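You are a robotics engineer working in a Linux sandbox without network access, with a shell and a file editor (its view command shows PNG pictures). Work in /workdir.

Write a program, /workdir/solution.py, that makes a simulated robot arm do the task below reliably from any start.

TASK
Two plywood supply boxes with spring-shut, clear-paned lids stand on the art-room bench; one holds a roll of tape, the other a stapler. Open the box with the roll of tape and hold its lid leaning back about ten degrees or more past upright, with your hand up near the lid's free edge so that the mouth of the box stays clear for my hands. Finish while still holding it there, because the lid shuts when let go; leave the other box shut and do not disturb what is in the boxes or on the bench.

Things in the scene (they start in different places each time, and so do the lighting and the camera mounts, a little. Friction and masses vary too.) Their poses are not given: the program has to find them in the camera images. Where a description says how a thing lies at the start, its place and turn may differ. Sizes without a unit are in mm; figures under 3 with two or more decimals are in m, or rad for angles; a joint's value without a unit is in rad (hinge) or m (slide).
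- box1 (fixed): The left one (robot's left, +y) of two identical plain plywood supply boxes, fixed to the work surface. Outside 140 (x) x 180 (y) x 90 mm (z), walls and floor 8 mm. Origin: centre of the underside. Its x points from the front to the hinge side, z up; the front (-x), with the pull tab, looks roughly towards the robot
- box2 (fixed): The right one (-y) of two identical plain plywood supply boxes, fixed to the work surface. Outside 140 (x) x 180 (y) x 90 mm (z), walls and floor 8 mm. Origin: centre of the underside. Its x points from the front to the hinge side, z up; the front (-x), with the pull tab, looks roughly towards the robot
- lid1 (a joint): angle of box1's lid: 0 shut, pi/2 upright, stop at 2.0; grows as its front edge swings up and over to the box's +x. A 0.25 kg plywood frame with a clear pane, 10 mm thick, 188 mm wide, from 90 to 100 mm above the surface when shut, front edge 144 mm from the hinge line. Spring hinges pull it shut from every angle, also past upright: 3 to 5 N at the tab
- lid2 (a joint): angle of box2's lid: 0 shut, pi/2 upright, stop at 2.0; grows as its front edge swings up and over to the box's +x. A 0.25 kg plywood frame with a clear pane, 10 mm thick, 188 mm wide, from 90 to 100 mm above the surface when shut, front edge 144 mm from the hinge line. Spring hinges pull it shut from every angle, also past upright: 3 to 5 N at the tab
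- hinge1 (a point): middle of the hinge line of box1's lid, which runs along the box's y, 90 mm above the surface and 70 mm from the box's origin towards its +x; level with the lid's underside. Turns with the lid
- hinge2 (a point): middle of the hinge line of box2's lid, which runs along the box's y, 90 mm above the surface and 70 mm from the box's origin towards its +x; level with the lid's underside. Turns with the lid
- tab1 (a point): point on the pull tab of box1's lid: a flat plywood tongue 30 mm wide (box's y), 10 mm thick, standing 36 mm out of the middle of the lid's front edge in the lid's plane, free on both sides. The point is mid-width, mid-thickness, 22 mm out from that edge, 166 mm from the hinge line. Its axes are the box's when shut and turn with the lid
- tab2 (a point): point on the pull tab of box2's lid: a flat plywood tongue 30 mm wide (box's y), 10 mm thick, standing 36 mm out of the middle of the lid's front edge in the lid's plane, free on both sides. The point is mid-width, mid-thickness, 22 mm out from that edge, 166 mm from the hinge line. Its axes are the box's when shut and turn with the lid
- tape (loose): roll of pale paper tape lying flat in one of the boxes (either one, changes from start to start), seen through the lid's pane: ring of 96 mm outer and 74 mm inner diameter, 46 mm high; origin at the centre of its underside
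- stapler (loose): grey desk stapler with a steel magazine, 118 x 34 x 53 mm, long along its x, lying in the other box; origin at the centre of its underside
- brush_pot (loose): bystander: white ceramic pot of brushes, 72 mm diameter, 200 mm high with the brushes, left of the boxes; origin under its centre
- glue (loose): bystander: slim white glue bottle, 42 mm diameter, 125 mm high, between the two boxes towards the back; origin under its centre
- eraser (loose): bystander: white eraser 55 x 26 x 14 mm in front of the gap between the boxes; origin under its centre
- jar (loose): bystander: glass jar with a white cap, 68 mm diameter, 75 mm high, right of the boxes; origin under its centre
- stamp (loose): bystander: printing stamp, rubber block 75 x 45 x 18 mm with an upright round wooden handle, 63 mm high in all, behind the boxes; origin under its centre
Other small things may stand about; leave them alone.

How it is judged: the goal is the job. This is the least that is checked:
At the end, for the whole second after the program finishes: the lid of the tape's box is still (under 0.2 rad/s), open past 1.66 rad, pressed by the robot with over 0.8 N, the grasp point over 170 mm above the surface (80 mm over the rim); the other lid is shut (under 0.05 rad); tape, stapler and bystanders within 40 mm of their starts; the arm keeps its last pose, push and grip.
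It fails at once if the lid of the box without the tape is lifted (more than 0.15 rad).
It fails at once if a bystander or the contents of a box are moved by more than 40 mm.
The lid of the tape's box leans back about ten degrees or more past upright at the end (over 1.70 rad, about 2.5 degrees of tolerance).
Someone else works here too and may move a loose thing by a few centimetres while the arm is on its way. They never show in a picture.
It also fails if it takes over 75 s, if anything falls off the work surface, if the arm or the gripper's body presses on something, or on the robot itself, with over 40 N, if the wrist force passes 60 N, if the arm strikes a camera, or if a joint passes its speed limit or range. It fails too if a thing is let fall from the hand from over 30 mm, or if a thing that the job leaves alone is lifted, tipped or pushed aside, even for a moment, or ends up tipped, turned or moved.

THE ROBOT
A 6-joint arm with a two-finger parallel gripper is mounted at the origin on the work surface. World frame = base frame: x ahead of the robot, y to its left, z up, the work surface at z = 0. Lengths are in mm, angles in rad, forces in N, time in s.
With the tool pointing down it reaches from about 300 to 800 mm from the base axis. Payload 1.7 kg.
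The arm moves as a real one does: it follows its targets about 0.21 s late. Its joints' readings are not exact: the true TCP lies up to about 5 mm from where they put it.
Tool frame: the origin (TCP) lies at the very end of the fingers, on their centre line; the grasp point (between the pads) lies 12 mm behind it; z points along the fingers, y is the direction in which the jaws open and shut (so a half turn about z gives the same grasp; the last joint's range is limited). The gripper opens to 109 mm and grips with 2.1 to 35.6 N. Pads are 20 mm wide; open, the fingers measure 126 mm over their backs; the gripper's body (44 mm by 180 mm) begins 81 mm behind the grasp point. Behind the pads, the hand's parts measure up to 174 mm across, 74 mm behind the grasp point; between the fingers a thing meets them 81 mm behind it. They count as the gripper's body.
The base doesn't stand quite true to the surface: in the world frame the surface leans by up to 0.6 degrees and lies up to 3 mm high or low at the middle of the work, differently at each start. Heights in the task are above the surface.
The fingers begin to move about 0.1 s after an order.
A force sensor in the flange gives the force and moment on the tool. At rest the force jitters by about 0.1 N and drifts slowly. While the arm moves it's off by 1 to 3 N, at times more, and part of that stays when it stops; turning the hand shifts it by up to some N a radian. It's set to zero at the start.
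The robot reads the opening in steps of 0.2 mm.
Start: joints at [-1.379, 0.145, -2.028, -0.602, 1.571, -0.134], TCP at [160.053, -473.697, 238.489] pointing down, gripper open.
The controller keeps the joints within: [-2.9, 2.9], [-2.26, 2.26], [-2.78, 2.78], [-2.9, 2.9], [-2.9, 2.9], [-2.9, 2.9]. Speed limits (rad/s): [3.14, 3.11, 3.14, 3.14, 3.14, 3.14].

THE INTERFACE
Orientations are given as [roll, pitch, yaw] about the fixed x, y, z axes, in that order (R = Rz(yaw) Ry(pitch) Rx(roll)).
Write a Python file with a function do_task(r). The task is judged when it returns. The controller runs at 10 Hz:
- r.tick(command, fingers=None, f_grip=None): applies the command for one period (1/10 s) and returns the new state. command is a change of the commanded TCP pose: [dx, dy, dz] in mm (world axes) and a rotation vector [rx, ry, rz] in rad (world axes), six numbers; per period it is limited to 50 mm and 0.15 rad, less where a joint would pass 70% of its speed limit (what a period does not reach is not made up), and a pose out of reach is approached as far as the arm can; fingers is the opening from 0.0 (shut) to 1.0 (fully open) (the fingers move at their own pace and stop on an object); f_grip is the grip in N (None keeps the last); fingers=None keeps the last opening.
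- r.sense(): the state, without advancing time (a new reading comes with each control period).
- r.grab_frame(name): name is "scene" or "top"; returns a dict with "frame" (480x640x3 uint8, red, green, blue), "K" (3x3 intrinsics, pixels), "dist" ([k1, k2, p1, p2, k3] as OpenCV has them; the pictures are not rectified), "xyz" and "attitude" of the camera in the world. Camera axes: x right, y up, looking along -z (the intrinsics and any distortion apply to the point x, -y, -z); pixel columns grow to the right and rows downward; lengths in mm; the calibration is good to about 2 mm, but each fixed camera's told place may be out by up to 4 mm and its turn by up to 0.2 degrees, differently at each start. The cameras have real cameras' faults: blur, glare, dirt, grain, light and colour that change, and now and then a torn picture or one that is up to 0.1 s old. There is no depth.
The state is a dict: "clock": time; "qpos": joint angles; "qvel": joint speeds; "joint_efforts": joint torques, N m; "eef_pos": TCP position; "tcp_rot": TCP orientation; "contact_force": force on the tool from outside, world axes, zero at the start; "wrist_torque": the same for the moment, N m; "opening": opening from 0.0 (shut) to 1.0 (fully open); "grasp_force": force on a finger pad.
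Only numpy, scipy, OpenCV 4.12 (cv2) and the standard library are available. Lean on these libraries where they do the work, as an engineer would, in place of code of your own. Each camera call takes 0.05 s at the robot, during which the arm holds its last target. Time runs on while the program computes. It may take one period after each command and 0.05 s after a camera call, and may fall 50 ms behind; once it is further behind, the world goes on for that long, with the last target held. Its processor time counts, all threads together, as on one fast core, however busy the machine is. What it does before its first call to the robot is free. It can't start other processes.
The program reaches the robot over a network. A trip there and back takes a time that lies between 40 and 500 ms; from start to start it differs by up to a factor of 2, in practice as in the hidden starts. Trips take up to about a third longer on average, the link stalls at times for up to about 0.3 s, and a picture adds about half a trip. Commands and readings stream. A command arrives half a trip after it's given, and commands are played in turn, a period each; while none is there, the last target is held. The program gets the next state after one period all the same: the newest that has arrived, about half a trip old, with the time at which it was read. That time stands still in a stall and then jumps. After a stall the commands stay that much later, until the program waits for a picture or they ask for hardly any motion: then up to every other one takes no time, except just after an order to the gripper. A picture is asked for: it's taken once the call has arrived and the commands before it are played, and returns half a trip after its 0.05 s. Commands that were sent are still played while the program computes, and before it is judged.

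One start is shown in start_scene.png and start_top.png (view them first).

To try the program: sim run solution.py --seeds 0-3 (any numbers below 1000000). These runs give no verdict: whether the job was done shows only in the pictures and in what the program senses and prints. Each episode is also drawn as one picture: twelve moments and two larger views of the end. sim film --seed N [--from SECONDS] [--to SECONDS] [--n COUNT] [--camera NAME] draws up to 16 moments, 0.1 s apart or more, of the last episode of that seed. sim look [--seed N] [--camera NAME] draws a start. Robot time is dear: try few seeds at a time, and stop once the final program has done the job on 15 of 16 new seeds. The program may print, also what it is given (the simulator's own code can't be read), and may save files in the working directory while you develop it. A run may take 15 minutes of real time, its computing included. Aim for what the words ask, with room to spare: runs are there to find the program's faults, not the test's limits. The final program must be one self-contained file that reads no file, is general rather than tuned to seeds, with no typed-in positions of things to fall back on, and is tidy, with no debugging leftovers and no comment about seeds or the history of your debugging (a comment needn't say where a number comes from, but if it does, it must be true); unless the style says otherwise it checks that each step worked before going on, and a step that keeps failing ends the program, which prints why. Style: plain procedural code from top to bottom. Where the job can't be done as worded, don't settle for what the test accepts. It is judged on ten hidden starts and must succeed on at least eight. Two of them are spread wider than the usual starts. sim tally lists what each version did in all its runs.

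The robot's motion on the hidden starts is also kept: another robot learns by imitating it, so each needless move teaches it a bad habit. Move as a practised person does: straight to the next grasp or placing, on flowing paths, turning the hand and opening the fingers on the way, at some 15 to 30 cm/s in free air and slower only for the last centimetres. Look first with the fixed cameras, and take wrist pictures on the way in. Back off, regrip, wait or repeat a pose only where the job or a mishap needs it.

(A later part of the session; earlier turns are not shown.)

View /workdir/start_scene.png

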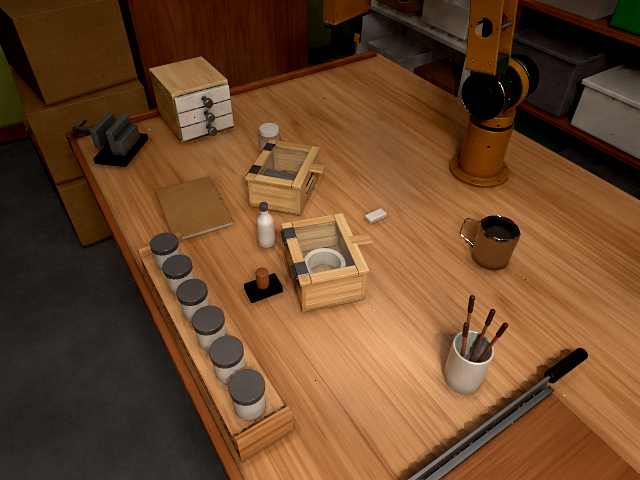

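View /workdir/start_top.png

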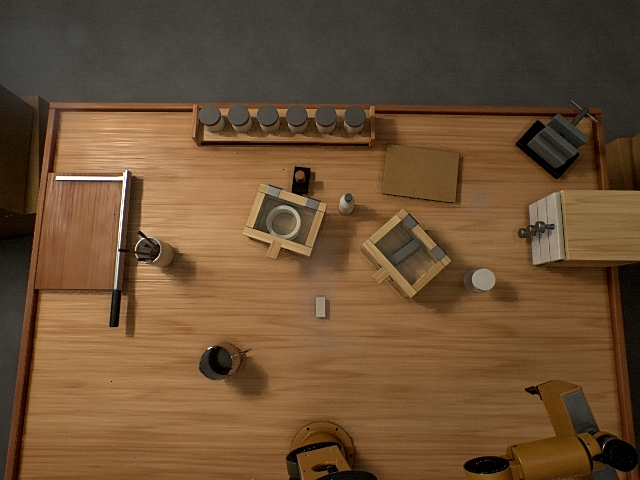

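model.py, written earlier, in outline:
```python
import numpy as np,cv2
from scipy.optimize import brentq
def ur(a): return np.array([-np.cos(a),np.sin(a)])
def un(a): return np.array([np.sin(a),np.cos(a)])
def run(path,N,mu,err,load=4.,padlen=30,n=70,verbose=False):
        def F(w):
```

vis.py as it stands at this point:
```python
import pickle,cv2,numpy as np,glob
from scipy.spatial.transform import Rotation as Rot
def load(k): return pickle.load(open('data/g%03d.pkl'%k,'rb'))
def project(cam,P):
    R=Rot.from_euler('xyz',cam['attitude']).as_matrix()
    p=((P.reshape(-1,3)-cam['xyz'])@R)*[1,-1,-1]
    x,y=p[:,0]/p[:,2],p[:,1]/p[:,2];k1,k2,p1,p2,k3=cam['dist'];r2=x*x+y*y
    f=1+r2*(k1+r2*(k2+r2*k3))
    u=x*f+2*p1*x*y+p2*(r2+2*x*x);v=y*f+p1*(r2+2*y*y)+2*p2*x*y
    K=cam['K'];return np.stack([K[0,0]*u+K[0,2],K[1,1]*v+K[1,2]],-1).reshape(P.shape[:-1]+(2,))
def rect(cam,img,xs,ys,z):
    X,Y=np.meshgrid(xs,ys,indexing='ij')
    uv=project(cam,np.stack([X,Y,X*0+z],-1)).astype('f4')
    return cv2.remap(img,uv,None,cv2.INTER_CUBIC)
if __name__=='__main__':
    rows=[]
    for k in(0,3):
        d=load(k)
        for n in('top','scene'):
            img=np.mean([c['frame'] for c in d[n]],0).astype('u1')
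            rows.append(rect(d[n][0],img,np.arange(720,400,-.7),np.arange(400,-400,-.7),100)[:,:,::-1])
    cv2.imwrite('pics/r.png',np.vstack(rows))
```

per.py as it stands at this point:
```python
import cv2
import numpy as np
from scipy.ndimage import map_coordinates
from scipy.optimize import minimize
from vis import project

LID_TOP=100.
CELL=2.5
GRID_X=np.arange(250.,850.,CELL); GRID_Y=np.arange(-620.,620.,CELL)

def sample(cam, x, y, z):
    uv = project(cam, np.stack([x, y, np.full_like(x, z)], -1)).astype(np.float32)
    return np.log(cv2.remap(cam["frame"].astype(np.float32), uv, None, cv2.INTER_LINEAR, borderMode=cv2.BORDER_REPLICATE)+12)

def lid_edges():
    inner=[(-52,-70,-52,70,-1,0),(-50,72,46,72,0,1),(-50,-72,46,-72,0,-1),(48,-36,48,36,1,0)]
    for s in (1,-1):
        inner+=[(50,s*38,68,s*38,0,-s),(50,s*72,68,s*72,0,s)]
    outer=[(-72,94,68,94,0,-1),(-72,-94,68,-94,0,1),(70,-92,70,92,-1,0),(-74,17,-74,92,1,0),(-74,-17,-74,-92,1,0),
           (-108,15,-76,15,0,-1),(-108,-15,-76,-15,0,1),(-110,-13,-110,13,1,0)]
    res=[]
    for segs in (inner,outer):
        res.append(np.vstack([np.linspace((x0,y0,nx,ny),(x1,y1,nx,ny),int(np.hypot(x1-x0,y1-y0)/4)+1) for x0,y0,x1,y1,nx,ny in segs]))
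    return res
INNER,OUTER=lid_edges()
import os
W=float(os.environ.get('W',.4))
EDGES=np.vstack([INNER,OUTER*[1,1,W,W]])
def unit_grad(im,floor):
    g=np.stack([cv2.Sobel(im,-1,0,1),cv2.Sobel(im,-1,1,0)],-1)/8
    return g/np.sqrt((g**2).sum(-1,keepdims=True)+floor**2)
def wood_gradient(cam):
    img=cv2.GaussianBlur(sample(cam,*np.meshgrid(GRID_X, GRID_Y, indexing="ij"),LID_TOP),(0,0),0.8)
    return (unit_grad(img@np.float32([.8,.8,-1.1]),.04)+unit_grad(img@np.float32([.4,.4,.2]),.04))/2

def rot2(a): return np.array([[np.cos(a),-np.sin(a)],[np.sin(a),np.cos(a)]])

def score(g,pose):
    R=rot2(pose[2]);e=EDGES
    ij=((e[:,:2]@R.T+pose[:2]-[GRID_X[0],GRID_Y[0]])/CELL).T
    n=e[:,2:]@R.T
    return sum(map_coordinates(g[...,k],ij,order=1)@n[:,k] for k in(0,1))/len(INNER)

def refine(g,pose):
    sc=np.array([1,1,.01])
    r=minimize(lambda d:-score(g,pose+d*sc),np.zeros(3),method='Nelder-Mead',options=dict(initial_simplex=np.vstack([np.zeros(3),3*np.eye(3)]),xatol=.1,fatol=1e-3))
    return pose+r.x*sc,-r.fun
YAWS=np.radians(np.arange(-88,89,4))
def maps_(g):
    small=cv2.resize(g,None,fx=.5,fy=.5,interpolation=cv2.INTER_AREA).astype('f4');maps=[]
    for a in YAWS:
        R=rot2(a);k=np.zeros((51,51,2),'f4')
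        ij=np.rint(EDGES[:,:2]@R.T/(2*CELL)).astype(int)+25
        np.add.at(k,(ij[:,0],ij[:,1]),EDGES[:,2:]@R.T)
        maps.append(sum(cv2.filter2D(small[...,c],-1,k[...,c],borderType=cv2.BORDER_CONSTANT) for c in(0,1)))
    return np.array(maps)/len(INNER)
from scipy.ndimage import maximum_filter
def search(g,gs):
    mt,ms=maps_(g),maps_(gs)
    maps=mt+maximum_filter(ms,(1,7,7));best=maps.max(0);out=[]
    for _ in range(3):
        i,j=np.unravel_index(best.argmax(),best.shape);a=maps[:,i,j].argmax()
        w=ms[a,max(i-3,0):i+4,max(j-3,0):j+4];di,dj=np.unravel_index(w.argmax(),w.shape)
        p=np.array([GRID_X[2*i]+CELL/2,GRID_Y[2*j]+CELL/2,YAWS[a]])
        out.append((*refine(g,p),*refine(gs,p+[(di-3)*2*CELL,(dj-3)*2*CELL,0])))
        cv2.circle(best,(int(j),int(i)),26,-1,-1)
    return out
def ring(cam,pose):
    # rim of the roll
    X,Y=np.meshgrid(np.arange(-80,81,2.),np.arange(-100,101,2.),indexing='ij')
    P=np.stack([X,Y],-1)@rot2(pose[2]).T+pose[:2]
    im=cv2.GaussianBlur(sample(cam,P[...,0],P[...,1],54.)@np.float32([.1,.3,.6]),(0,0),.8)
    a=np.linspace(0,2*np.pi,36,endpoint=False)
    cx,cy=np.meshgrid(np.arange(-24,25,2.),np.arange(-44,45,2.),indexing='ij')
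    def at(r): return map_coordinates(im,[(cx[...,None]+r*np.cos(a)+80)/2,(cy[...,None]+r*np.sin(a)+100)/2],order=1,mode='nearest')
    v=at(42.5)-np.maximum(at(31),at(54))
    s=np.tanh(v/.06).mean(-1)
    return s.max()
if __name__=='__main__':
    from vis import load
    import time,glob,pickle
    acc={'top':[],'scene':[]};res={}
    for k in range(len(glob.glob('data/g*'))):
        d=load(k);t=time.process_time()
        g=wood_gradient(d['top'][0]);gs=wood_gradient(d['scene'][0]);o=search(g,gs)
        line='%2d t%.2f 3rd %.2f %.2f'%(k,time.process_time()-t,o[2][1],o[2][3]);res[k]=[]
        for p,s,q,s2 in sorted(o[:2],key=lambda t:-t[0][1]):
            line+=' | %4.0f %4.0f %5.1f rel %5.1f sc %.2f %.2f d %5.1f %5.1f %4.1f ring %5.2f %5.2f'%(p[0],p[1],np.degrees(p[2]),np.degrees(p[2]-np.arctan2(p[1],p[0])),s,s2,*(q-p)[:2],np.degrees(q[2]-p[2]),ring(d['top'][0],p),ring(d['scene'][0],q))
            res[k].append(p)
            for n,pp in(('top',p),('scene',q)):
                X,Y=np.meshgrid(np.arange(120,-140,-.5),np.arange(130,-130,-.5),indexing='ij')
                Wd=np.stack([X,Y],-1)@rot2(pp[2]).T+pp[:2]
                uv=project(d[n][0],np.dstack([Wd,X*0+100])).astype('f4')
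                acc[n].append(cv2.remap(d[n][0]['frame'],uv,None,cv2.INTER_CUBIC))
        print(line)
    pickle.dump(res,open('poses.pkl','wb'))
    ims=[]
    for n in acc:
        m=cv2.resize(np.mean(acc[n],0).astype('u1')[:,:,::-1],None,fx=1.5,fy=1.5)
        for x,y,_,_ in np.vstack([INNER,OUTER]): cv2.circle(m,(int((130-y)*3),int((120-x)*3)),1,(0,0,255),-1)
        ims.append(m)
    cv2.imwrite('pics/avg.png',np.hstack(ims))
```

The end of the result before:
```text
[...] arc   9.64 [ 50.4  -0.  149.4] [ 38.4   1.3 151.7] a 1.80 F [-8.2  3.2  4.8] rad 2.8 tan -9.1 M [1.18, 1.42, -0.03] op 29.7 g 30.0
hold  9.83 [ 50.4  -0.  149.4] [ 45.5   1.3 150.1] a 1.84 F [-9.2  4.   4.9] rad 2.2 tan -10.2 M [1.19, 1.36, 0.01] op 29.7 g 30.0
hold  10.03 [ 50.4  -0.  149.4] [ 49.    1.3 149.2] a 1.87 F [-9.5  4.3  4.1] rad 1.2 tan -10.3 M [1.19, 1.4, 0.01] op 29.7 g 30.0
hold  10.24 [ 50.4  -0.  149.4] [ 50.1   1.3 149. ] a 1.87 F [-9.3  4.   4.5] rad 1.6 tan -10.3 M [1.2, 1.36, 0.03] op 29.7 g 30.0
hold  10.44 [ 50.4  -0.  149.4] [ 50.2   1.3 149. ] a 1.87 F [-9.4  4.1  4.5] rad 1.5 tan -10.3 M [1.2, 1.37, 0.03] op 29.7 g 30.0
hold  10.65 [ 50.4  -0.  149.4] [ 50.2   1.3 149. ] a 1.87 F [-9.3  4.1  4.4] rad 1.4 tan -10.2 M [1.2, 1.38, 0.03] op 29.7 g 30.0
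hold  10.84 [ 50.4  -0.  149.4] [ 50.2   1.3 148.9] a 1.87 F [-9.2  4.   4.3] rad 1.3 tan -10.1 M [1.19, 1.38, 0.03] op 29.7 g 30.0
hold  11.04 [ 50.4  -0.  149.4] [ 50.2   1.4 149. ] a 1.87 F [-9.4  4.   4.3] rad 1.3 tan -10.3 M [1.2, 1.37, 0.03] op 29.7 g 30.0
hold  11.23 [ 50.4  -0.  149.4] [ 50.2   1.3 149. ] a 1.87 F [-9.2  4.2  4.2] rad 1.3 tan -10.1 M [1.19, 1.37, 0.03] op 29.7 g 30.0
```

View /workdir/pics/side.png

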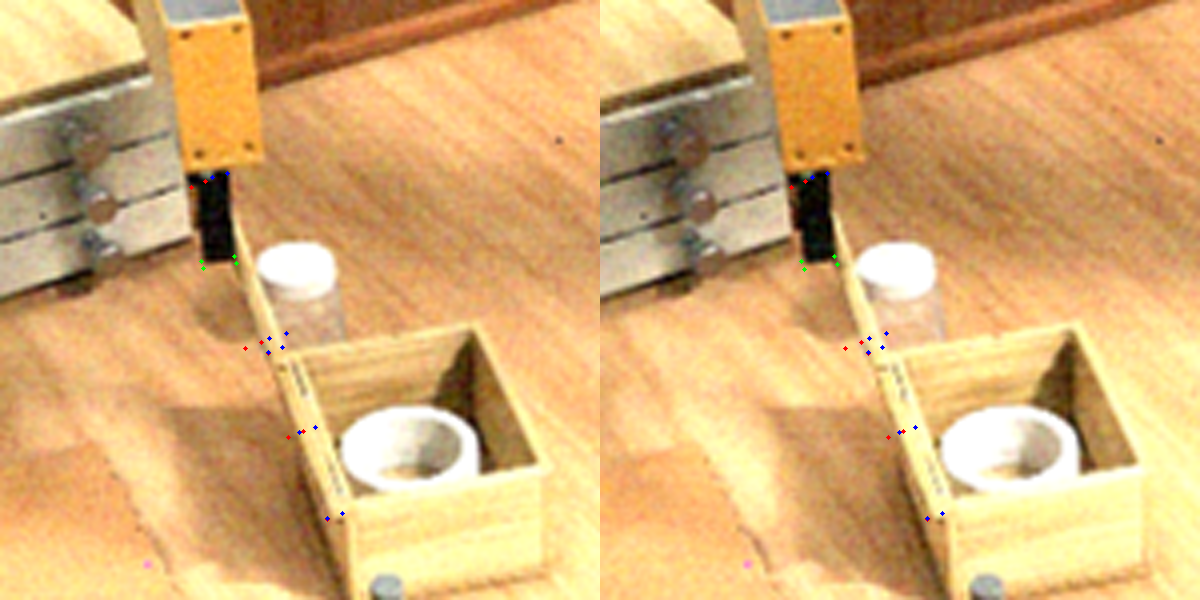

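```bash
cd /workdir; cat > mc.py <<'E'
from model import *
from multiprocessing import Pool
import itertools
rng=np.random.default_rng(0);E=rng.normal(size=(40,2))*3.5;MU=rng.uniform(.5,1,40)
def path(px,pz,th0,th1,A=1.85,rp=178,dr=0):
    # tab point at radius rp is held at (px towards the robot, pz up the finger) from the grasp point
    def f(s):
        th=th0+(th1-th0)*s;z=np.array([np.sin(th),-np.cos(th)]);x=np.array([np.cos(th),np.sin(th)])
        return (rp+dr*s)*ur(A*s)+5*un(A*s)+px*x+pz*z,th
    return f
def ev(p):
    o=[run(path(*p[:4],dr=p[4]),25,m,e,padlen=24,n=40) for e,m in zip(E,MU)];ok=[x for x in o if x is not None]
    ar=np.array([0 if x is None else x[:,3].min() for x in o])
    return p,len(o)-len(ok),np.percentile(ar,[5,20,50]),np.percentile([x[-1,1] for x in ok],[5,50,95]),np.percentile([abs(x[:,4]).max() for x in ok],[50,95]),min(x[:,6].min() for x in ok)
if __name__=='__main__':
    np.set_printoptions(precision=1,suppress=True,linewidth=200)
    ps=[(px,pz,a,b,dr) for a,b in((0,0),(0,-.35),(.3,-.3)) for px in(8,5,2,0) for pz in(0,3) for dr in(0,)]
    for r in Pool(4).map(ev,ps): print(*r)
E
OMP_NUM_THREADS=1 python3 mc.py
```

```text
(8, 0, 0, 0, 0) 0 [ 50.8  70.8 107.9] [-4.1  3.9  7.7] [12.7 18.5] 4.568831772435743
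(8, 3, 0, 0, 0) 0 [ 76.4  94.8 128.2] [-3.3  4.5  7.4] [12.8 18. ] 2.7766612340770678
(5, 0, 0, 0, 0) 0 [ 63.7  83.3 112.3] [-4.8 -2.2  7.4] [13.1 17.1] 6.969186621730955
(5, 3, 0, 0, 0) 0 [ 86.1 105.7 136.1] [-4.2 -1.   6. ] [12.9 18.4] 5.058313545190487
(2, 0, 0, 0, 0) 0 [ 60.2  86.6 107.4] [-5.5 -4.   6.5] [13.7 17.8] 9.211553338704164
(2, 3, 0, 0, 0) 0 [ 87.8 101.3 117. ] [-4.9 -3.4  5.7] [13.6 17.1] 7.12401979310917
(0, 0, 0, 0, 0) 0 [69.4 79.6 97.7] [-5.8 -4.4  2.3] [13.5 18. ] 10.662878152944472
(0, 3, 0, 0, 0) 0 [ 75.9  89.4 106.7] [-5.6 -3.9 -1.3] [13.5 16.7] 8.28034932412524
(8, 0, 0, -0.35, 0) 0 [ 71.4  92.8 129.9] [-3.5  5.2  8.4] [17.3 24.6] 4.5842159438069245
(8, 3, 0, -0.35, 0) 0 [102.7 119.4 157. ] [-4.   5.1  7.3] [17.3 26. ] 2.880625534212129
(5, 0, 0, -0.35, 0) 0 [ 71.   99.2 128.6] [-4.4 -1.6  6.6] [16.5 24.9] 7.072527176573743
(5, 3, 0, -0.35, 0) 0 [105.3 124.6 146.7] [-4.6 -1.6  5.8] [15.9 25.3] 5.106418453052811
(2, 0, 0, -0.35, 0) 0 [ 71.7  96.1 116.9] [-4.9 -3.8  5.8] [17.4 27.6] 9.326378385927853
(2, 3, 0, -0.35, 0) 0 [ 94.7 105.9 122.4] [-5.1 -4.   5. ] [16.9 27.4] 6.922774736902284
(0, 0, 0, -0.35, 0) 0 [ 72.4  81.1 101.1] [-5.1 -4.4  2.6] [18.  31.2] 10.534210808696372
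(0, 3, 0, -0.35, 0) 0 [ 75.1  91.8 110.9] [-5.3 -4.5 -1.7] [17.8 32.5] 8.032006302937418
(8, 0, 0.3, -0.3, 0) 0 [ 54.1  84.6 127.5] [-3.5  5.2  8.8] [20.2 32.3] 4.644587428815157
(8, 3, 0.3, -0.3, 0) 0 [ 90.7 122.5 157. ] [-3.8  5.2  7.7] [21.2 32.1] 2.7694984397853375
(5, 0, 0.3, -0.3, 0) 0 [ 60.5  95.9 128.4] [-4.8 -0.4  7.2] [21.5 32.3] 6.968381233865358
(5, 3, 0.3, -0.3, 0) 0 [ 95.8 125.7 144.1] [-4.8 -1.2  5.8] [18.8 31.6] 4.992542895919911
(2, 0, 0.3, -0.3, 0) 0 [ 67.9  94.6 117.4] [-4.9 -3.9  5.4] [21.1 34. ] 9.20783446300581
(2, 3, 0.3, -0.3, 0) 0 [ 93.8 108.  126. ] [-5.  -4.2  5. ] [19.8 33.9] 7.102019205775122
(0, 0, 0.3, -0.3, 0) 0 [ 68.7  82.6 102.8] [-5.1 -4.6  1.4] [21.7 37.7] 10.650404783764742
(0, 3, 0.3, -0.3, 0) 0 [ 75.9  91.  111.3] [-5.2 -4.8  0.5] [20.9 36.9] 8.192470559216957
```

```bash
cd /workdir; cat > solution.py <<'E'
"""Open the box that holds the roll of tape, and keep its lid leaning back.

The lids are found by their edges in both fixed cameras, the tape by its pale rim.
The hand pinches the pull tab by its side edges from above and carries it round the
hinge without turning, so that the tab pivots between the pads.
Lengths are in mm, angles in rad, forces in N.
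"""
import cv2
import numpy as np
from scipy.ndimage import map_coordinates, maximum_filter
from scipy.optimize import minimize
from scipy.spatial.transform import Rotation

cv2.setNumThreads(1)

UP = np.array([0.0, 0.0, 1.0])
PERIOD = 0.1
TRIES = 3

# The box, in its own frame.
LID_TOP = 100.0
LID_THICKNESS = 10.0
HINGE_X = 70.0
TAB_WIDTH = 30.0
TAPE_TOP = 54.0
TAPE_RIM_RADIUS = 42.5

# The hand.
FULL_OPENING = 109.0
PAD_CENTRE = 12.0          # behind the TCP
APPROACH_OPENING = 66.0
GRIP = 25.0

# A pinched tab pivots about the outer end of the contact. Its tip is therefore held
# near the middle of the pads, and it is the tip that is steered round the hinge.
PIVOT_RADIUS = 178.0
PIVOT_OFF_CENTRE = 4.0     # from the pads' centre line towards the robot
PIVOT_DEPTH = 3.0          # from the pads' centre towards the palm
OPEN_ANGLE = 1.87          # midway between ten degrees past upright and the stop

TRAVEL_SPEED = 280.0
SWING_SPEED = 160.0
FORCE_LIMIT = 40.0

# The part of the bench that is searched: rows run along x, columns along y.
CELL = 2.5
MAP_CORNER = np.array([250.0, -620.0])
MAP_SHAPE = (240, 496)


# ---------------------------------------------------------------- seeing

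def turn2d(yaw):
    return np.array([[np.cos(yaw), -np.sin(yaw)], [np.sin(yaw), np.cos(yaw)]])


def lid_edge_points():
    """Points on a shut lid's edges: rows of x, y and a weighted normal into the wood."""
    edges = [(-52, -70, -52, 70, -1, 0), (48, -36, 48, 36, 1, 0),          # pane
             (70, -92, 70, 92, -0.4, 0), (-110, -13, -110, 13, 0.4, 0)]    # back, tab tip
    for s in (1, -1):
        edges += [(-50, 72 * s, 46, 72 * s, 0, s),                         # pane
                  (50, 38 * s, 68, 38 * s, 0, -s),                         # hinge plate
                  (50, 72 * s, 68, 72 * s, 0, s),
                  (-72, 94 * s, 68, 94 * s, 0, -0.4 * s),                  # side
                  (-74, 17 * s, -74, 92 * s, 0.4, 0),                      # front
                  (-108, 15 * s, -76, 15 * s, 0, -0.4 * s)]                # tab
    points = np.vstack([np.linspace((x0, y0, nx, ny), (x1, y1, nx, ny),
                                    int(np.hypot(x1 - x0, y1 - y0) / 4) + 1)
                        for x0, y0, x1, y1, nx, ny in edges])
    points[:, 2:] /= np.abs(points[:, 2:]).sum()
    return points


LID_EDGES = lid_edge_points()


def plan_view(shot, corner, yaw, height, shape):
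    """The picture's log colours on a level grid whose rows run along `yaw`."""
    row_step, column_step = CELL * turn2d(yaw).T
    rays = np.column_stack([np.append(column_step, 0), np.append(row_step, 0),
                            np.append(corner, height) - shot["xyz"]])
    to_camera = np.diag([1, -1, -1]) @ Rotation.from_euler("xyz", shot["attitude"]).as_matrix().T
    maps = cv2.initUndistortRectifyMap(shot["K"], shot["dist"], np.linalg.inv(to_camera @ rays),
                                       np.eye(3), shape[::-1], cv2.CV_32FC1)
    view = cv2.remap(shot["frame"].astype(np.float32), *maps, cv2.INTER_LINEAR,
                     borderMode=cv2.BORDER_REPLICATE)
    return cv2.GaussianBlur(np.log(view + 12), (0, 0), 0.8)


def edge_field(shot):
    """Edge directions at lid height, pointing to the yellower and to the brighter side."""
    view = plan_view(shot, MAP_CORNER, 0.0, LID_TOP, MAP_SHAPE)
    field = np.zeros(MAP_SHAPE + (2,), np.float32)
    for mix in ([0.8, 0.8, -1.1], [0.4, 0.4, 0.2]):
        image = view @ np.float32(mix)
        slope = np.dstack([cv2.Sobel(image, -1, 0, 1), cv2.Sobel(image, -1, 1, 0)]) / 8
        field += 0.5 * slope / np.sqrt((slope ** 2).sum(-1, keepdims=True) + 0.04 ** 2)
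    return field


def lid_match_maps(field, yaws):
    """How well a lid fits at each yaw and at every second cell."""
    coarse = cv2.resize(field, None, fx=0.5, fy=0.5, interpolation=cv2.INTER_AREA)
    maps = []
    for yaw in yaws:
        kernel = np.zeros((51, 51, 2), np.float32)
        cells = np.rint(LID_EDGES[:, :2] @ turn2d(yaw).T / (2 * CELL)).astype(int) + 25
        np.add.at(kernel, tuple(cells.T), LID_EDGES[:, 2:] @ turn2d(yaw).T)
        maps.append(sum(cv2.filter2D(coarse[..., k], -1, kernel[..., k],
                                     borderType=cv2.BORDER_CONSTANT) for k in (0, 1)))
    return np.array(maps)


def fit_lid(field, guess):
    """The lid pose (x, y, yaw) that fits best near `guess`, and its match (at most 1)."""
    def mismatch(pose):
        turn = turn2d(pose[2])
        cells = ((LID_EDGES[:, :2] @ turn.T + pose[:2] - MAP_CORNER) / CELL).T
        normals = LID_EDGES[:, 2:] @ turn.T
        return -sum(map_coordinates(field[..., k], cells, order=1) @ normals[:, k] for k in (0, 1))

    simplex = guess + np.vstack([np.zeros(3), np.diag([3.0, 3.0, 0.03])])
    fit = minimize(mismatch, guess, method="Nelder-Mead",
                   options={"initial_simplex": simplex, "xatol": 0.05, "fatol": 1e-4})
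    return fit.x, -fit.fun


def find_lids(shots):
    """Both lids, each as one (pose, match) per picture; the first picture is the top view."""
    yaws = np.radians(np.arange(-88, 89, 4))
    slack = 3                                   # coarse cells by which the cameras may differ
    fields = [edge_field(shot) for shot in shots]
    top, scene = (lid_match_maps(field, yaws) for field in fields)
    joint = top + maximum_filter(scene, (1, 2 * slack + 1, 2 * slack + 1))
    rows, columns = np.indices(joint.shape[1:])
    lids = []
    for _ in range(2):
        k, row, column = np.unravel_index(joint.argmax(), joint.shape)
        apart = np.maximum(abs(rows - row), abs(columns - column))
        fits = []
        for field, matches in zip(fields, (top[k], scene[k])):
            cell = np.unravel_index(np.where(apart <= slack, matches, -1).argmax(), apart.shape)
            place = MAP_CORNER + CELL * (2 * np.array(cell) + 0.5)
            fits.append(fit_lid(field, np.append(place, yaws[k])))
        lids.append(fits)
        joint[:, np.hypot(rows - row, columns - column) * 2 * CELL < 130] = -1
    return lids


def tape_match(shot, pose):
    """How clearly a pale ring of the tape's size shows inside the box (at most 1)."""
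    half = np.array([80.0, 100.0])
    view = plan_view(shot, pose[:2] - turn2d(pose[2]) @ half, pose[2], TAPE_TOP, (65, 81))
    pale = view @ np.float32([0.1, 0.3, 0.6])
    centres = np.mgrid[-24:25:2, -44:45:2].reshape(2, -1, 1) + half[:, None, None]
    angles = np.linspace(0, 2 * np.pi, 36, endpoint=False)
    circle = np.array([np.cos(angles), np.sin(angles)])[:, None]
    inside, rim, outside = (map_coordinates(pale, (centres + (TAPE_RIM_RADIUS + d) * circle) / CELL,
                                            order=1, mode="nearest") for d in (-11.5, 0, 11.5))
    return np.tanh((rim - np.maximum(inside, outside)) / 0.06).mean(-1).max()


def triangulate(shots, poses):
    """The middle of the lid's top: nearest to the lines of sight and to its nominal height."""
    height_weight = 1.3
    lhs, rhs = [height_weight * UP], [height_weight * LID_TOP]
    for shot, pose in zip(shots, poses):
        seen = np.append(pose[:2], LID_TOP)
        ray = (seen - shot["xyz"]) / np.linalg.norm(seen - shot["xyz"])
        across = np.eye(3) - np.outer(ray, ray)
        lhs.extend(across)
        rhs.extend(across @ seen)
    return np.linalg.lstsq(np.array(lhs), np.array(rhs), rcond=None)[0]


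def locate_tape_box(shots):
    """The middle of the hinge line and the yaw of the tape's box, or None if in doubt."""
    lids = find_lids(shots)
    tape = [tape_match(shots[0], top[0]) + 0.5 * tape_match(shots[1], scene[0])
            for top, scene in lids]
    if max(tape) < 0.35 or max(tape) - min(tape) < 0.2:
        print("cannot tell which box holds the tape")
        return None
    (top_pose, top_match), (scene_pose, scene_match) = lids[int(np.argmax(tape))]
    if top_match + scene_match < 0.5:
        print("the lid of the tape's box does not show clearly")
        return None
    gap = scene_pose - top_pose
    if min(top_match, scene_match) > 0.2 and np.hypot(*gap[:2]) < 25 and abs(gap[2]) < 0.07:
        poses = [top_pose, scene_pose]
    elif top_match > 0.4:
        shots, poses = shots[:1], [top_pose]
    else:
        print("the cameras disagree about the lid of the tape's box")
        return None
    yaw = np.mean([pose[2] for pose in poses])
    to_hinge = np.array([HINGE_X * np.cos(yaw), HINGE_X * np.sin(yaw), -LID_THICKNESS])
    return triangulate(shots, poses) + to_hinge, yaw


# ---------------------------------------------------------------- planning

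def pivot_point(hinge, yaw, angle):
    """Where the tab's tip is with the lid open by `angle`."""
    lid = Rotation.from_euler("yz", [angle, yaw])
    return hinge + lid.apply([-PIVOT_RADIUS, 0, LID_THICKNESS / 2])


def hand_attitude(hinge, yaw):
    """Fingers down and jaws along the hinge; tilted only at the ends of the arm's reach."""
    nearest = np.hypot(*pivot_point(hinge, yaw, 0.0)[:2])
    farthest = np.hypot(*pivot_point(hinge, yaw, OPEN_ANGLE)[:2])
    tilt = np.clip((max(farthest - 780, 0) - max(380 - nearest, 0)) / 200, -0.3, 0.3)
    return Rotation.from_euler("xyz", [np.pi, -tilt, yaw])


def approach_path(start, goal):
    """A curve that keeps its distance from the base, stays high and comes straight down."""
    above = goal + UP * min(150.0, np.linalg.norm(goal - start))
    middle = (start + above) / 2
    middle[:2] *= (np.hypot(*start[:2]) + np.hypot(*above[:2])) / 2 / np.hypot(*middle[:2])
    u = np.linspace(0, 1, 200)[:, None]
    return ((1 - u) ** 3 * start + 3 * u * (1 - u) ** 2 * middle
            + 3 * u ** 2 * (1 - u) * above + u ** 3 * goal)


def pace(path, speed, rise_time, fall_time):
    """One point of the path per period, easing up to `speed` and down to rest."""
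    along = np.append(0, np.cumsum(np.linalg.norm(np.diff(path, axis=0), axis=1)))
    count = int(np.ceil((along[-1] / speed + (rise_time + fall_time) / 2) / PERIOD))
    t = (np.arange(count) + 0.5) * PERIOD
    ramp = np.clip(np.minimum(t / rise_time, t[::-1] / fall_time), 0, 1)
    steps = np.cumsum(np.sin(ramp * np.pi / 2) ** 2)
    return np.column_stack([np.interp(along[-1] * steps / steps[-1], along, c) for c in path.T])


# ---------------------------------------------------------------- moving

def step_to(r, target, position, attitude, **gripper):
    """Command a pose for one period; `target` keeps the pose commanded so far."""
    turn = (attitude * target["attitude"].inv()).as_rotvec()
    state = r.tick(np.append(position - target["position"], turn), **gripper)
    target.update(position=position, attitude=attitude)
    return state


def hold_until(r, done, seconds=3.0, **gripper):
    """Stay put until `done(state)` or the time is up, and return the last state."""
    for _ in range(round(seconds / PERIOD)):
        state = r.tick(np.zeros(6), **gripper)
        if done(state):
            break
    return state


def jaw_gap(state):
    return state["opening"] * FULL_OPENING


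def holds_tab(state):
    return state["grasp_force"] > GRIP / 2 and -4 < jaw_gap(state) - TAB_WIDTH < 12


def reach_tab(r, target, goal, attitude):
    """Travel to the tab, turning the hand and setting the jaws on the way."""
    points = pace(approach_path(target["position"], goal), TRAVEL_SPEED, 0.6, 1.1)
    first = target["attitude"]
    turn = (attitude * first.inv()).as_rotvec()
    for i, point in enumerate(points, 1):
        share = np.sin(min(1.0, i / (0.8 * len(points))) * np.pi / 2) ** 2
        step_to(r, target, point, Rotation.from_rotvec(share * turn) * first,
                fingers=APPROACH_OPENING / FULL_OPENING)


def pinch_tab(r):
    """Shut the jaws; return the state then and the force reading from before they touched."""
    state = r.tick(np.zeros(6))
    free_forces = [state["contact_force"]]
    for _ in range(30):
        state = r.tick(np.zeros(6), fingers=0.0, f_grip=GRIP)
        if jaw_gap(state) > APPROACH_OPENING - 10:
            free_forces.append(state["contact_force"])
        elif state["grasp_force"] > GRIP / 2 or jaw_gap(state) < TAB_WIDTH / 2:
            break
    return state, np.mean(free_forces[-4:], axis=0)


def swing_lid(r, target, arc, free_force):
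    """Carry the tab along the arc, yielding along the hinge; True if it is held at the end."""
    attitude = target["attitude"]
    sideways = attitude.apply([0, 1, 0])
    give = 0.0
    for point in pace(arc, SWING_SPEED, 0.7, 0.8):
        state = step_to(r, target, point + give * sideways, attitude)
        force = state["contact_force"] - free_force
        if np.linalg.norm(force) > FORCE_LIMIT:
            raise RuntimeError("the lid resists with %.0f N" % np.linalg.norm(force))
        if jaw_gap(state) < TAB_WIDTH / 2:
            return False
        push = force @ sideways
        give += 0.025 * (push - np.clip(push, -2, 2))

    def arrived(state):
        return (np.linalg.norm(state["eef_pos"] - target["position"]) < 8
                and np.abs(state["qvel"]).max() < 0.03)

    state = hold_until(r, arrived)
    if not arrived(state):
        raise RuntimeError("the hand did not reach the end of the lid's swing")
    return holds_tab(state)


# ---------------------------------------------------------------- the job

def open_tape_box(r):
    for _ in range(2 * TRIES):
        box = locate_tape_box([r.grab_frame("top"), r.grab_frame("scene")])
        if box is not None:
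            break
    else:
        raise RuntimeError("the box with the tape was not found")
    hinge, yaw = box

    attitude = hand_attitude(hinge, yaw)
    pivots = np.array([pivot_point(hinge, yaw, a) for a in np.linspace(0, OPEN_ANGLE, 100)])
    state = r.sense()
    target = {"position": np.array(state["eef_pos"]),
              "attitude": Rotation.from_euler("xyz", state["tcp_rot"])}

    for attempt in range(TRIES):
        if attempt:
            hold_until(r, lambda s: jaw_gap(s) > APPROACH_OPENING - 5,
                       fingers=APPROACH_OPENING / FULL_OPENING)
        # Each further try takes a little more of the tab.
        arc = pivots + attitude.apply([PIVOT_OFF_CENTRE + 4 * attempt, 0, PAD_CENTRE + PIVOT_DEPTH])
        reach_tab(r, target, arc[0], attitude)
        state, free_force = pinch_tab(r)
        if not holds_tab(state):
            print("the jaws missed the tab and shut to %.0f mm" % jaw_gap(state))
        elif swing_lid(r, target, arc, free_force):
            print("holding the lid of the tape's box open")
            return
        else:
            print("the tab slipped out of the jaws")
    raise RuntimeError("the tab could not be held in %d tries" % TRIES)


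def do_task(r):
    try:
        open_tape_box(r)
    except RuntimeError as reason:
        print("stopped:", reason)
E
cat > off.py <<'E'
import solution as S,numpy as np,glob,time,cv2,sys
from vis import load
from multiprocessing import Pool
np.set_printoptions(precision=2,suppress=True,linewidth=220)
def deg(c,gain,noise,blur,rng):
    f=c['frame'].astype('f4')
    if blur: f=cv2.GaussianBlur(f,(0,0),blur)
    return dict(c,frame=np.clip(f*gain+rng.normal(size=f.shape)*noise,0,255).astype('u1'))
def one(k):
    d=load(k);rng=np.random.default_rng(k);t=time.process_time()
    sh=[d['top'][0],d['scene'][0]];b=S.locate_tape_box(sh);t=time.process_time()-t
    L=S.find_lids(sh);tp=[S.tape_match(sh[0],a[0])+.5*S.tape_match(sh[1],c[0]) for a,c in L];l=L[np.argmax(tp)]
    s='%2d %.2fs %s %.2f m %.2f %.2f tape %s |'%(k,t,b[0].round(),b[1],l[0][1],l[1][1],np.sort(tp))
    for sh in [[d['top'][i],d['scene'][i]] for i in(1,2)]+[[deg(c,*p,rng) for c in sh] for p in((1.3,0,0),(.4,6,0),(1,10,1.2))]:
        c=S.locate_tape_box(sh)
        s+='  None   ' if c is None else ' %4.1f/%.1f'%(np.linalg.norm(S.pivot_point(*c,0)-S.pivot_point(*b,0)),abs(np.degrees(c[1]-b[1])))
    fd=[np.abs(cv2.blur(d[n][i]['frame'].astype('f4')-d[n][(i+1)%3]['frame'],(3,3))).mean((1,2)) for n in('top','scene') for i in range(3)]
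    return s+' tear '+str(np.array([x.max()/np.median(x) for x in fd]).round(1))
for s in Pool(4).map(one,range(len(glob.glob('data/g*')))): print(s)
E
OMP_NUM_THREADS=1 OPENBLAS_NUM_THREADS=1 python3 off.py
```

```text
cannot tell which box holds the tape
the lid of the tape's box does not show clearly
the cameras disagree about the lid of the tape's box
 0 0.48s [ 530. -302.   90.] -0.76 m 0.70 0.65 tape [0.11 0.69] |  0.1/0.0  0.1/0.1  0.3/0.1  0.5/0.2  1.3/0.4 tear [2.  1.2 1.5 1.9 1.9 2.2]
 1 0.48s [ 596. -214.   92.] -0.28 m 0.71 0.46 tape [-0.01  0.91] |  0.4/0.6  1.2/0.3  2.4/0.5  1.3/0.5  3.1/1.0 tear [1.2 1.2 1.2 1.9 1.8 1.9]
 2 0.50s [ 616. -261.   88.] -0.68 m 0.66 0.62 tape [0.19 0.73] |  0.2/0.0  0.2/0.1  2.5/0.6  3.2/0.7  1.7/1.1 tear [2.3 1.7 2.4 1.7 1.8 1.5]
 3 0.48s [675. 139.  92.] 0.29 m 0.64 0.68 tape [0.29 1.14] |  0.2/0.1  0.1/0.0  0.4/0.1  1.2/0.4  1.1/0.3 tear [2.4 2.9 2.7 1.8 1.7 1.6]
 4 0.48s [635. 177.  89.] -0.03 m 0.55 0.49 tape [0.05 1.27] |  0.2/0.1  0.4/0.1  2.3/1.0  1.4/0.5  2.5/0.9 tear [1.5 1.9 1.6 1.8 1.8 1.6]
 5 0.48s [ 598. -139.   90.] -0.39 m 0.83 0.61 tape [0.19 0.86] |  0.1/0.1  0.5/0.2  1.3/0.2  0.1/0.1  0.8/0.3 tear [1.1 1.1 1.1 1.7 1.8 1.8]
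 6 0.50s [ 574. -346.   90.] -0.49 m 0.56 0.59 tape [0.1  0.94] |  0.1/0.1  0.1/0.1  0.8/0.4  1.1/0.4  0.7/0.1 tear [2.  1.9 1.5 1.9 1.8 2. ]
 7 0.49s [ 640. -257.   90.] -0.10 m 0.66 0.65 tape [0.09 0.92] |  0.2/0.1  0.0/0.0  0.2/0.0  1.9/0.5  2.3/0.7 tear [1.7 1.5 1.5 1.7 1.9 1.9]
 8 0.51s [ 592. -195.   89.] -0.42 m 0.66 0.32 tape [-0.    0.82] |  0.6/0.1  0.6/0.1  3.9/0.8  0.3/0.4  1.4/0.1 tear [2.1 3.1 2.  1.8 1.8 1.8]
 9 0.50s [699. -25.  89.] 0.24 m 0.51 0.28 tape [0.11 0.91] |  0.5/0.2  0.0/0.0  None     1.3/0.5  0.6/0.2 tear [2.  1.9 1.9 1.8 2.1 2.2]
10 0.51s [628. 149.  90.] 0.07 m 0.68 0.57 tape [0.02 0.96] |  0.1/0.0  0.1/0.0  2.9/0.6  0.9/0.1  1.1/0.5 tear [1.2 1.2 1.3 1.7 1.7 1.5]
11 0.50s [665. 242.  89.] -0.16 m 0.66 0.51 tape [0.05 1.31] |  0.4/0.1  0.2/0.0  4.4/1.2  0.5/0.2  0.7/0.1 tear [1.7 1.9 1.8 1.4 1.5 1.5]
12 0.51s [ 550. -343.   88.] -0.70 m 0.61 0.24 tape [-0.05  0.88] |  1.4/0.8  0.3/0.1  None     2.0/0.0  2.0/0.3 tear [2.  1.3 1.3 1.9 1.8 1.9]
13 0.50s [578. 295.  90.] 0.62 m 0.68 0.36 tape [0.33 1.  ] |  0.5/0.1  0.1/0.0  1.1/0.2  1.9/0.9  0.3/0.2 tear [1.6 2.1 1.5 1.8 1.5 1.9]
14 0.52s [612. 216.  90.] -0.20 m 0.62 0.64 tape [0.23 1.38] |  0.0/0.0  0.1/0.0  0.2/0.1  2.2/0.6  4.2/0.7 tear [1.2 1.3 1.5 1.7 1.7 1.7]
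15 0.50s [ 566. -173.   89.] -0.13 m 0.59 0.41 tape [0.16 1.  ] |  0.3/0.0  0.4/0.4  2.2/0.8  1.4/0.3  0.7/0.7 tear [1.9 2.7 2.1 1.9 1.8 1.8]
16 0.46s [535. 377.  88.] 0.60 m 0.73 0.74 tape [0.19 0.91] |  0.3/0.1  0.2/0.1  0.1/0.0  0.9/0.1  0.7/0.1 tear [1.6 1.4 1.4 1.7 1.8 1.8]
17 0.49s [ 576. -339.   89.] -0.41 m 0.76 0.47 tape [-0.07  0.76] |  0.1/0.0  0.1/0.0  6.3/0.2  0.4/0.1  0.4/0.2 tear [2.4 1.9 3.  1.7 1.7 1.8]
18 0.46s [626. 363.  90.] 0.51 m 0.35 0.63 tape [0.15 0.71] |  0.3/0.1  0.3/0.0  None     0.9/0.3  2.5/0.4 tear [1.4 1.4 2.8 1.8 1.7 1.8]
19 0.48s [587. 135.  90.] -0.22 m 0.73 0.34 tape [-0.07  1.34] |  0.1/0.0  0.6/0.2  0.9/0.2  1.0/0.2  2.2/1.0 tear [1.2 1.2 1.2 2.  1.9 2.3]
20 0.47s [ 569. -304.   90.] -0.71 m 0.78 0.66 tape [0.19 1.01] |  0.2/0.0  0.6/0.1  1.2/0.7  1.7/0.5  2.1/0.6 tear [2.7 1.7 2.  1.5 1.5 1.5]
21 0.49s [ 506. -370.   91.] -0.77 m 0.68 0.73 tape [0.26 1.1 ] |  0.1/0.0  0.1/0.0  0.6/0.0  2.1/0.5  4.7/1.0 tear [2.1 2.2 2.  1.3 1.5 1.4]
22 0.49s [609. 283.  89.] 0.86 m 0.62 0.29 tape [0.16 0.99] |  2.3/1.0  2.7/1.1  3.3/0.2  2.7/0.5  1.4/0.6 tear [1.6 2.1 1.9 2.  1.6 2. ]
23 0.50s [ 599. -163.   90.] -0.31 m 0.53 0.67 tape [-0.14  1.04] |  0.0/0.0  0.1/0.0  5.7/1.9  3.8/1.0  1.5/0.4 tear [1.2 1.2 1.7 1.9 1.9 2. ]
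```

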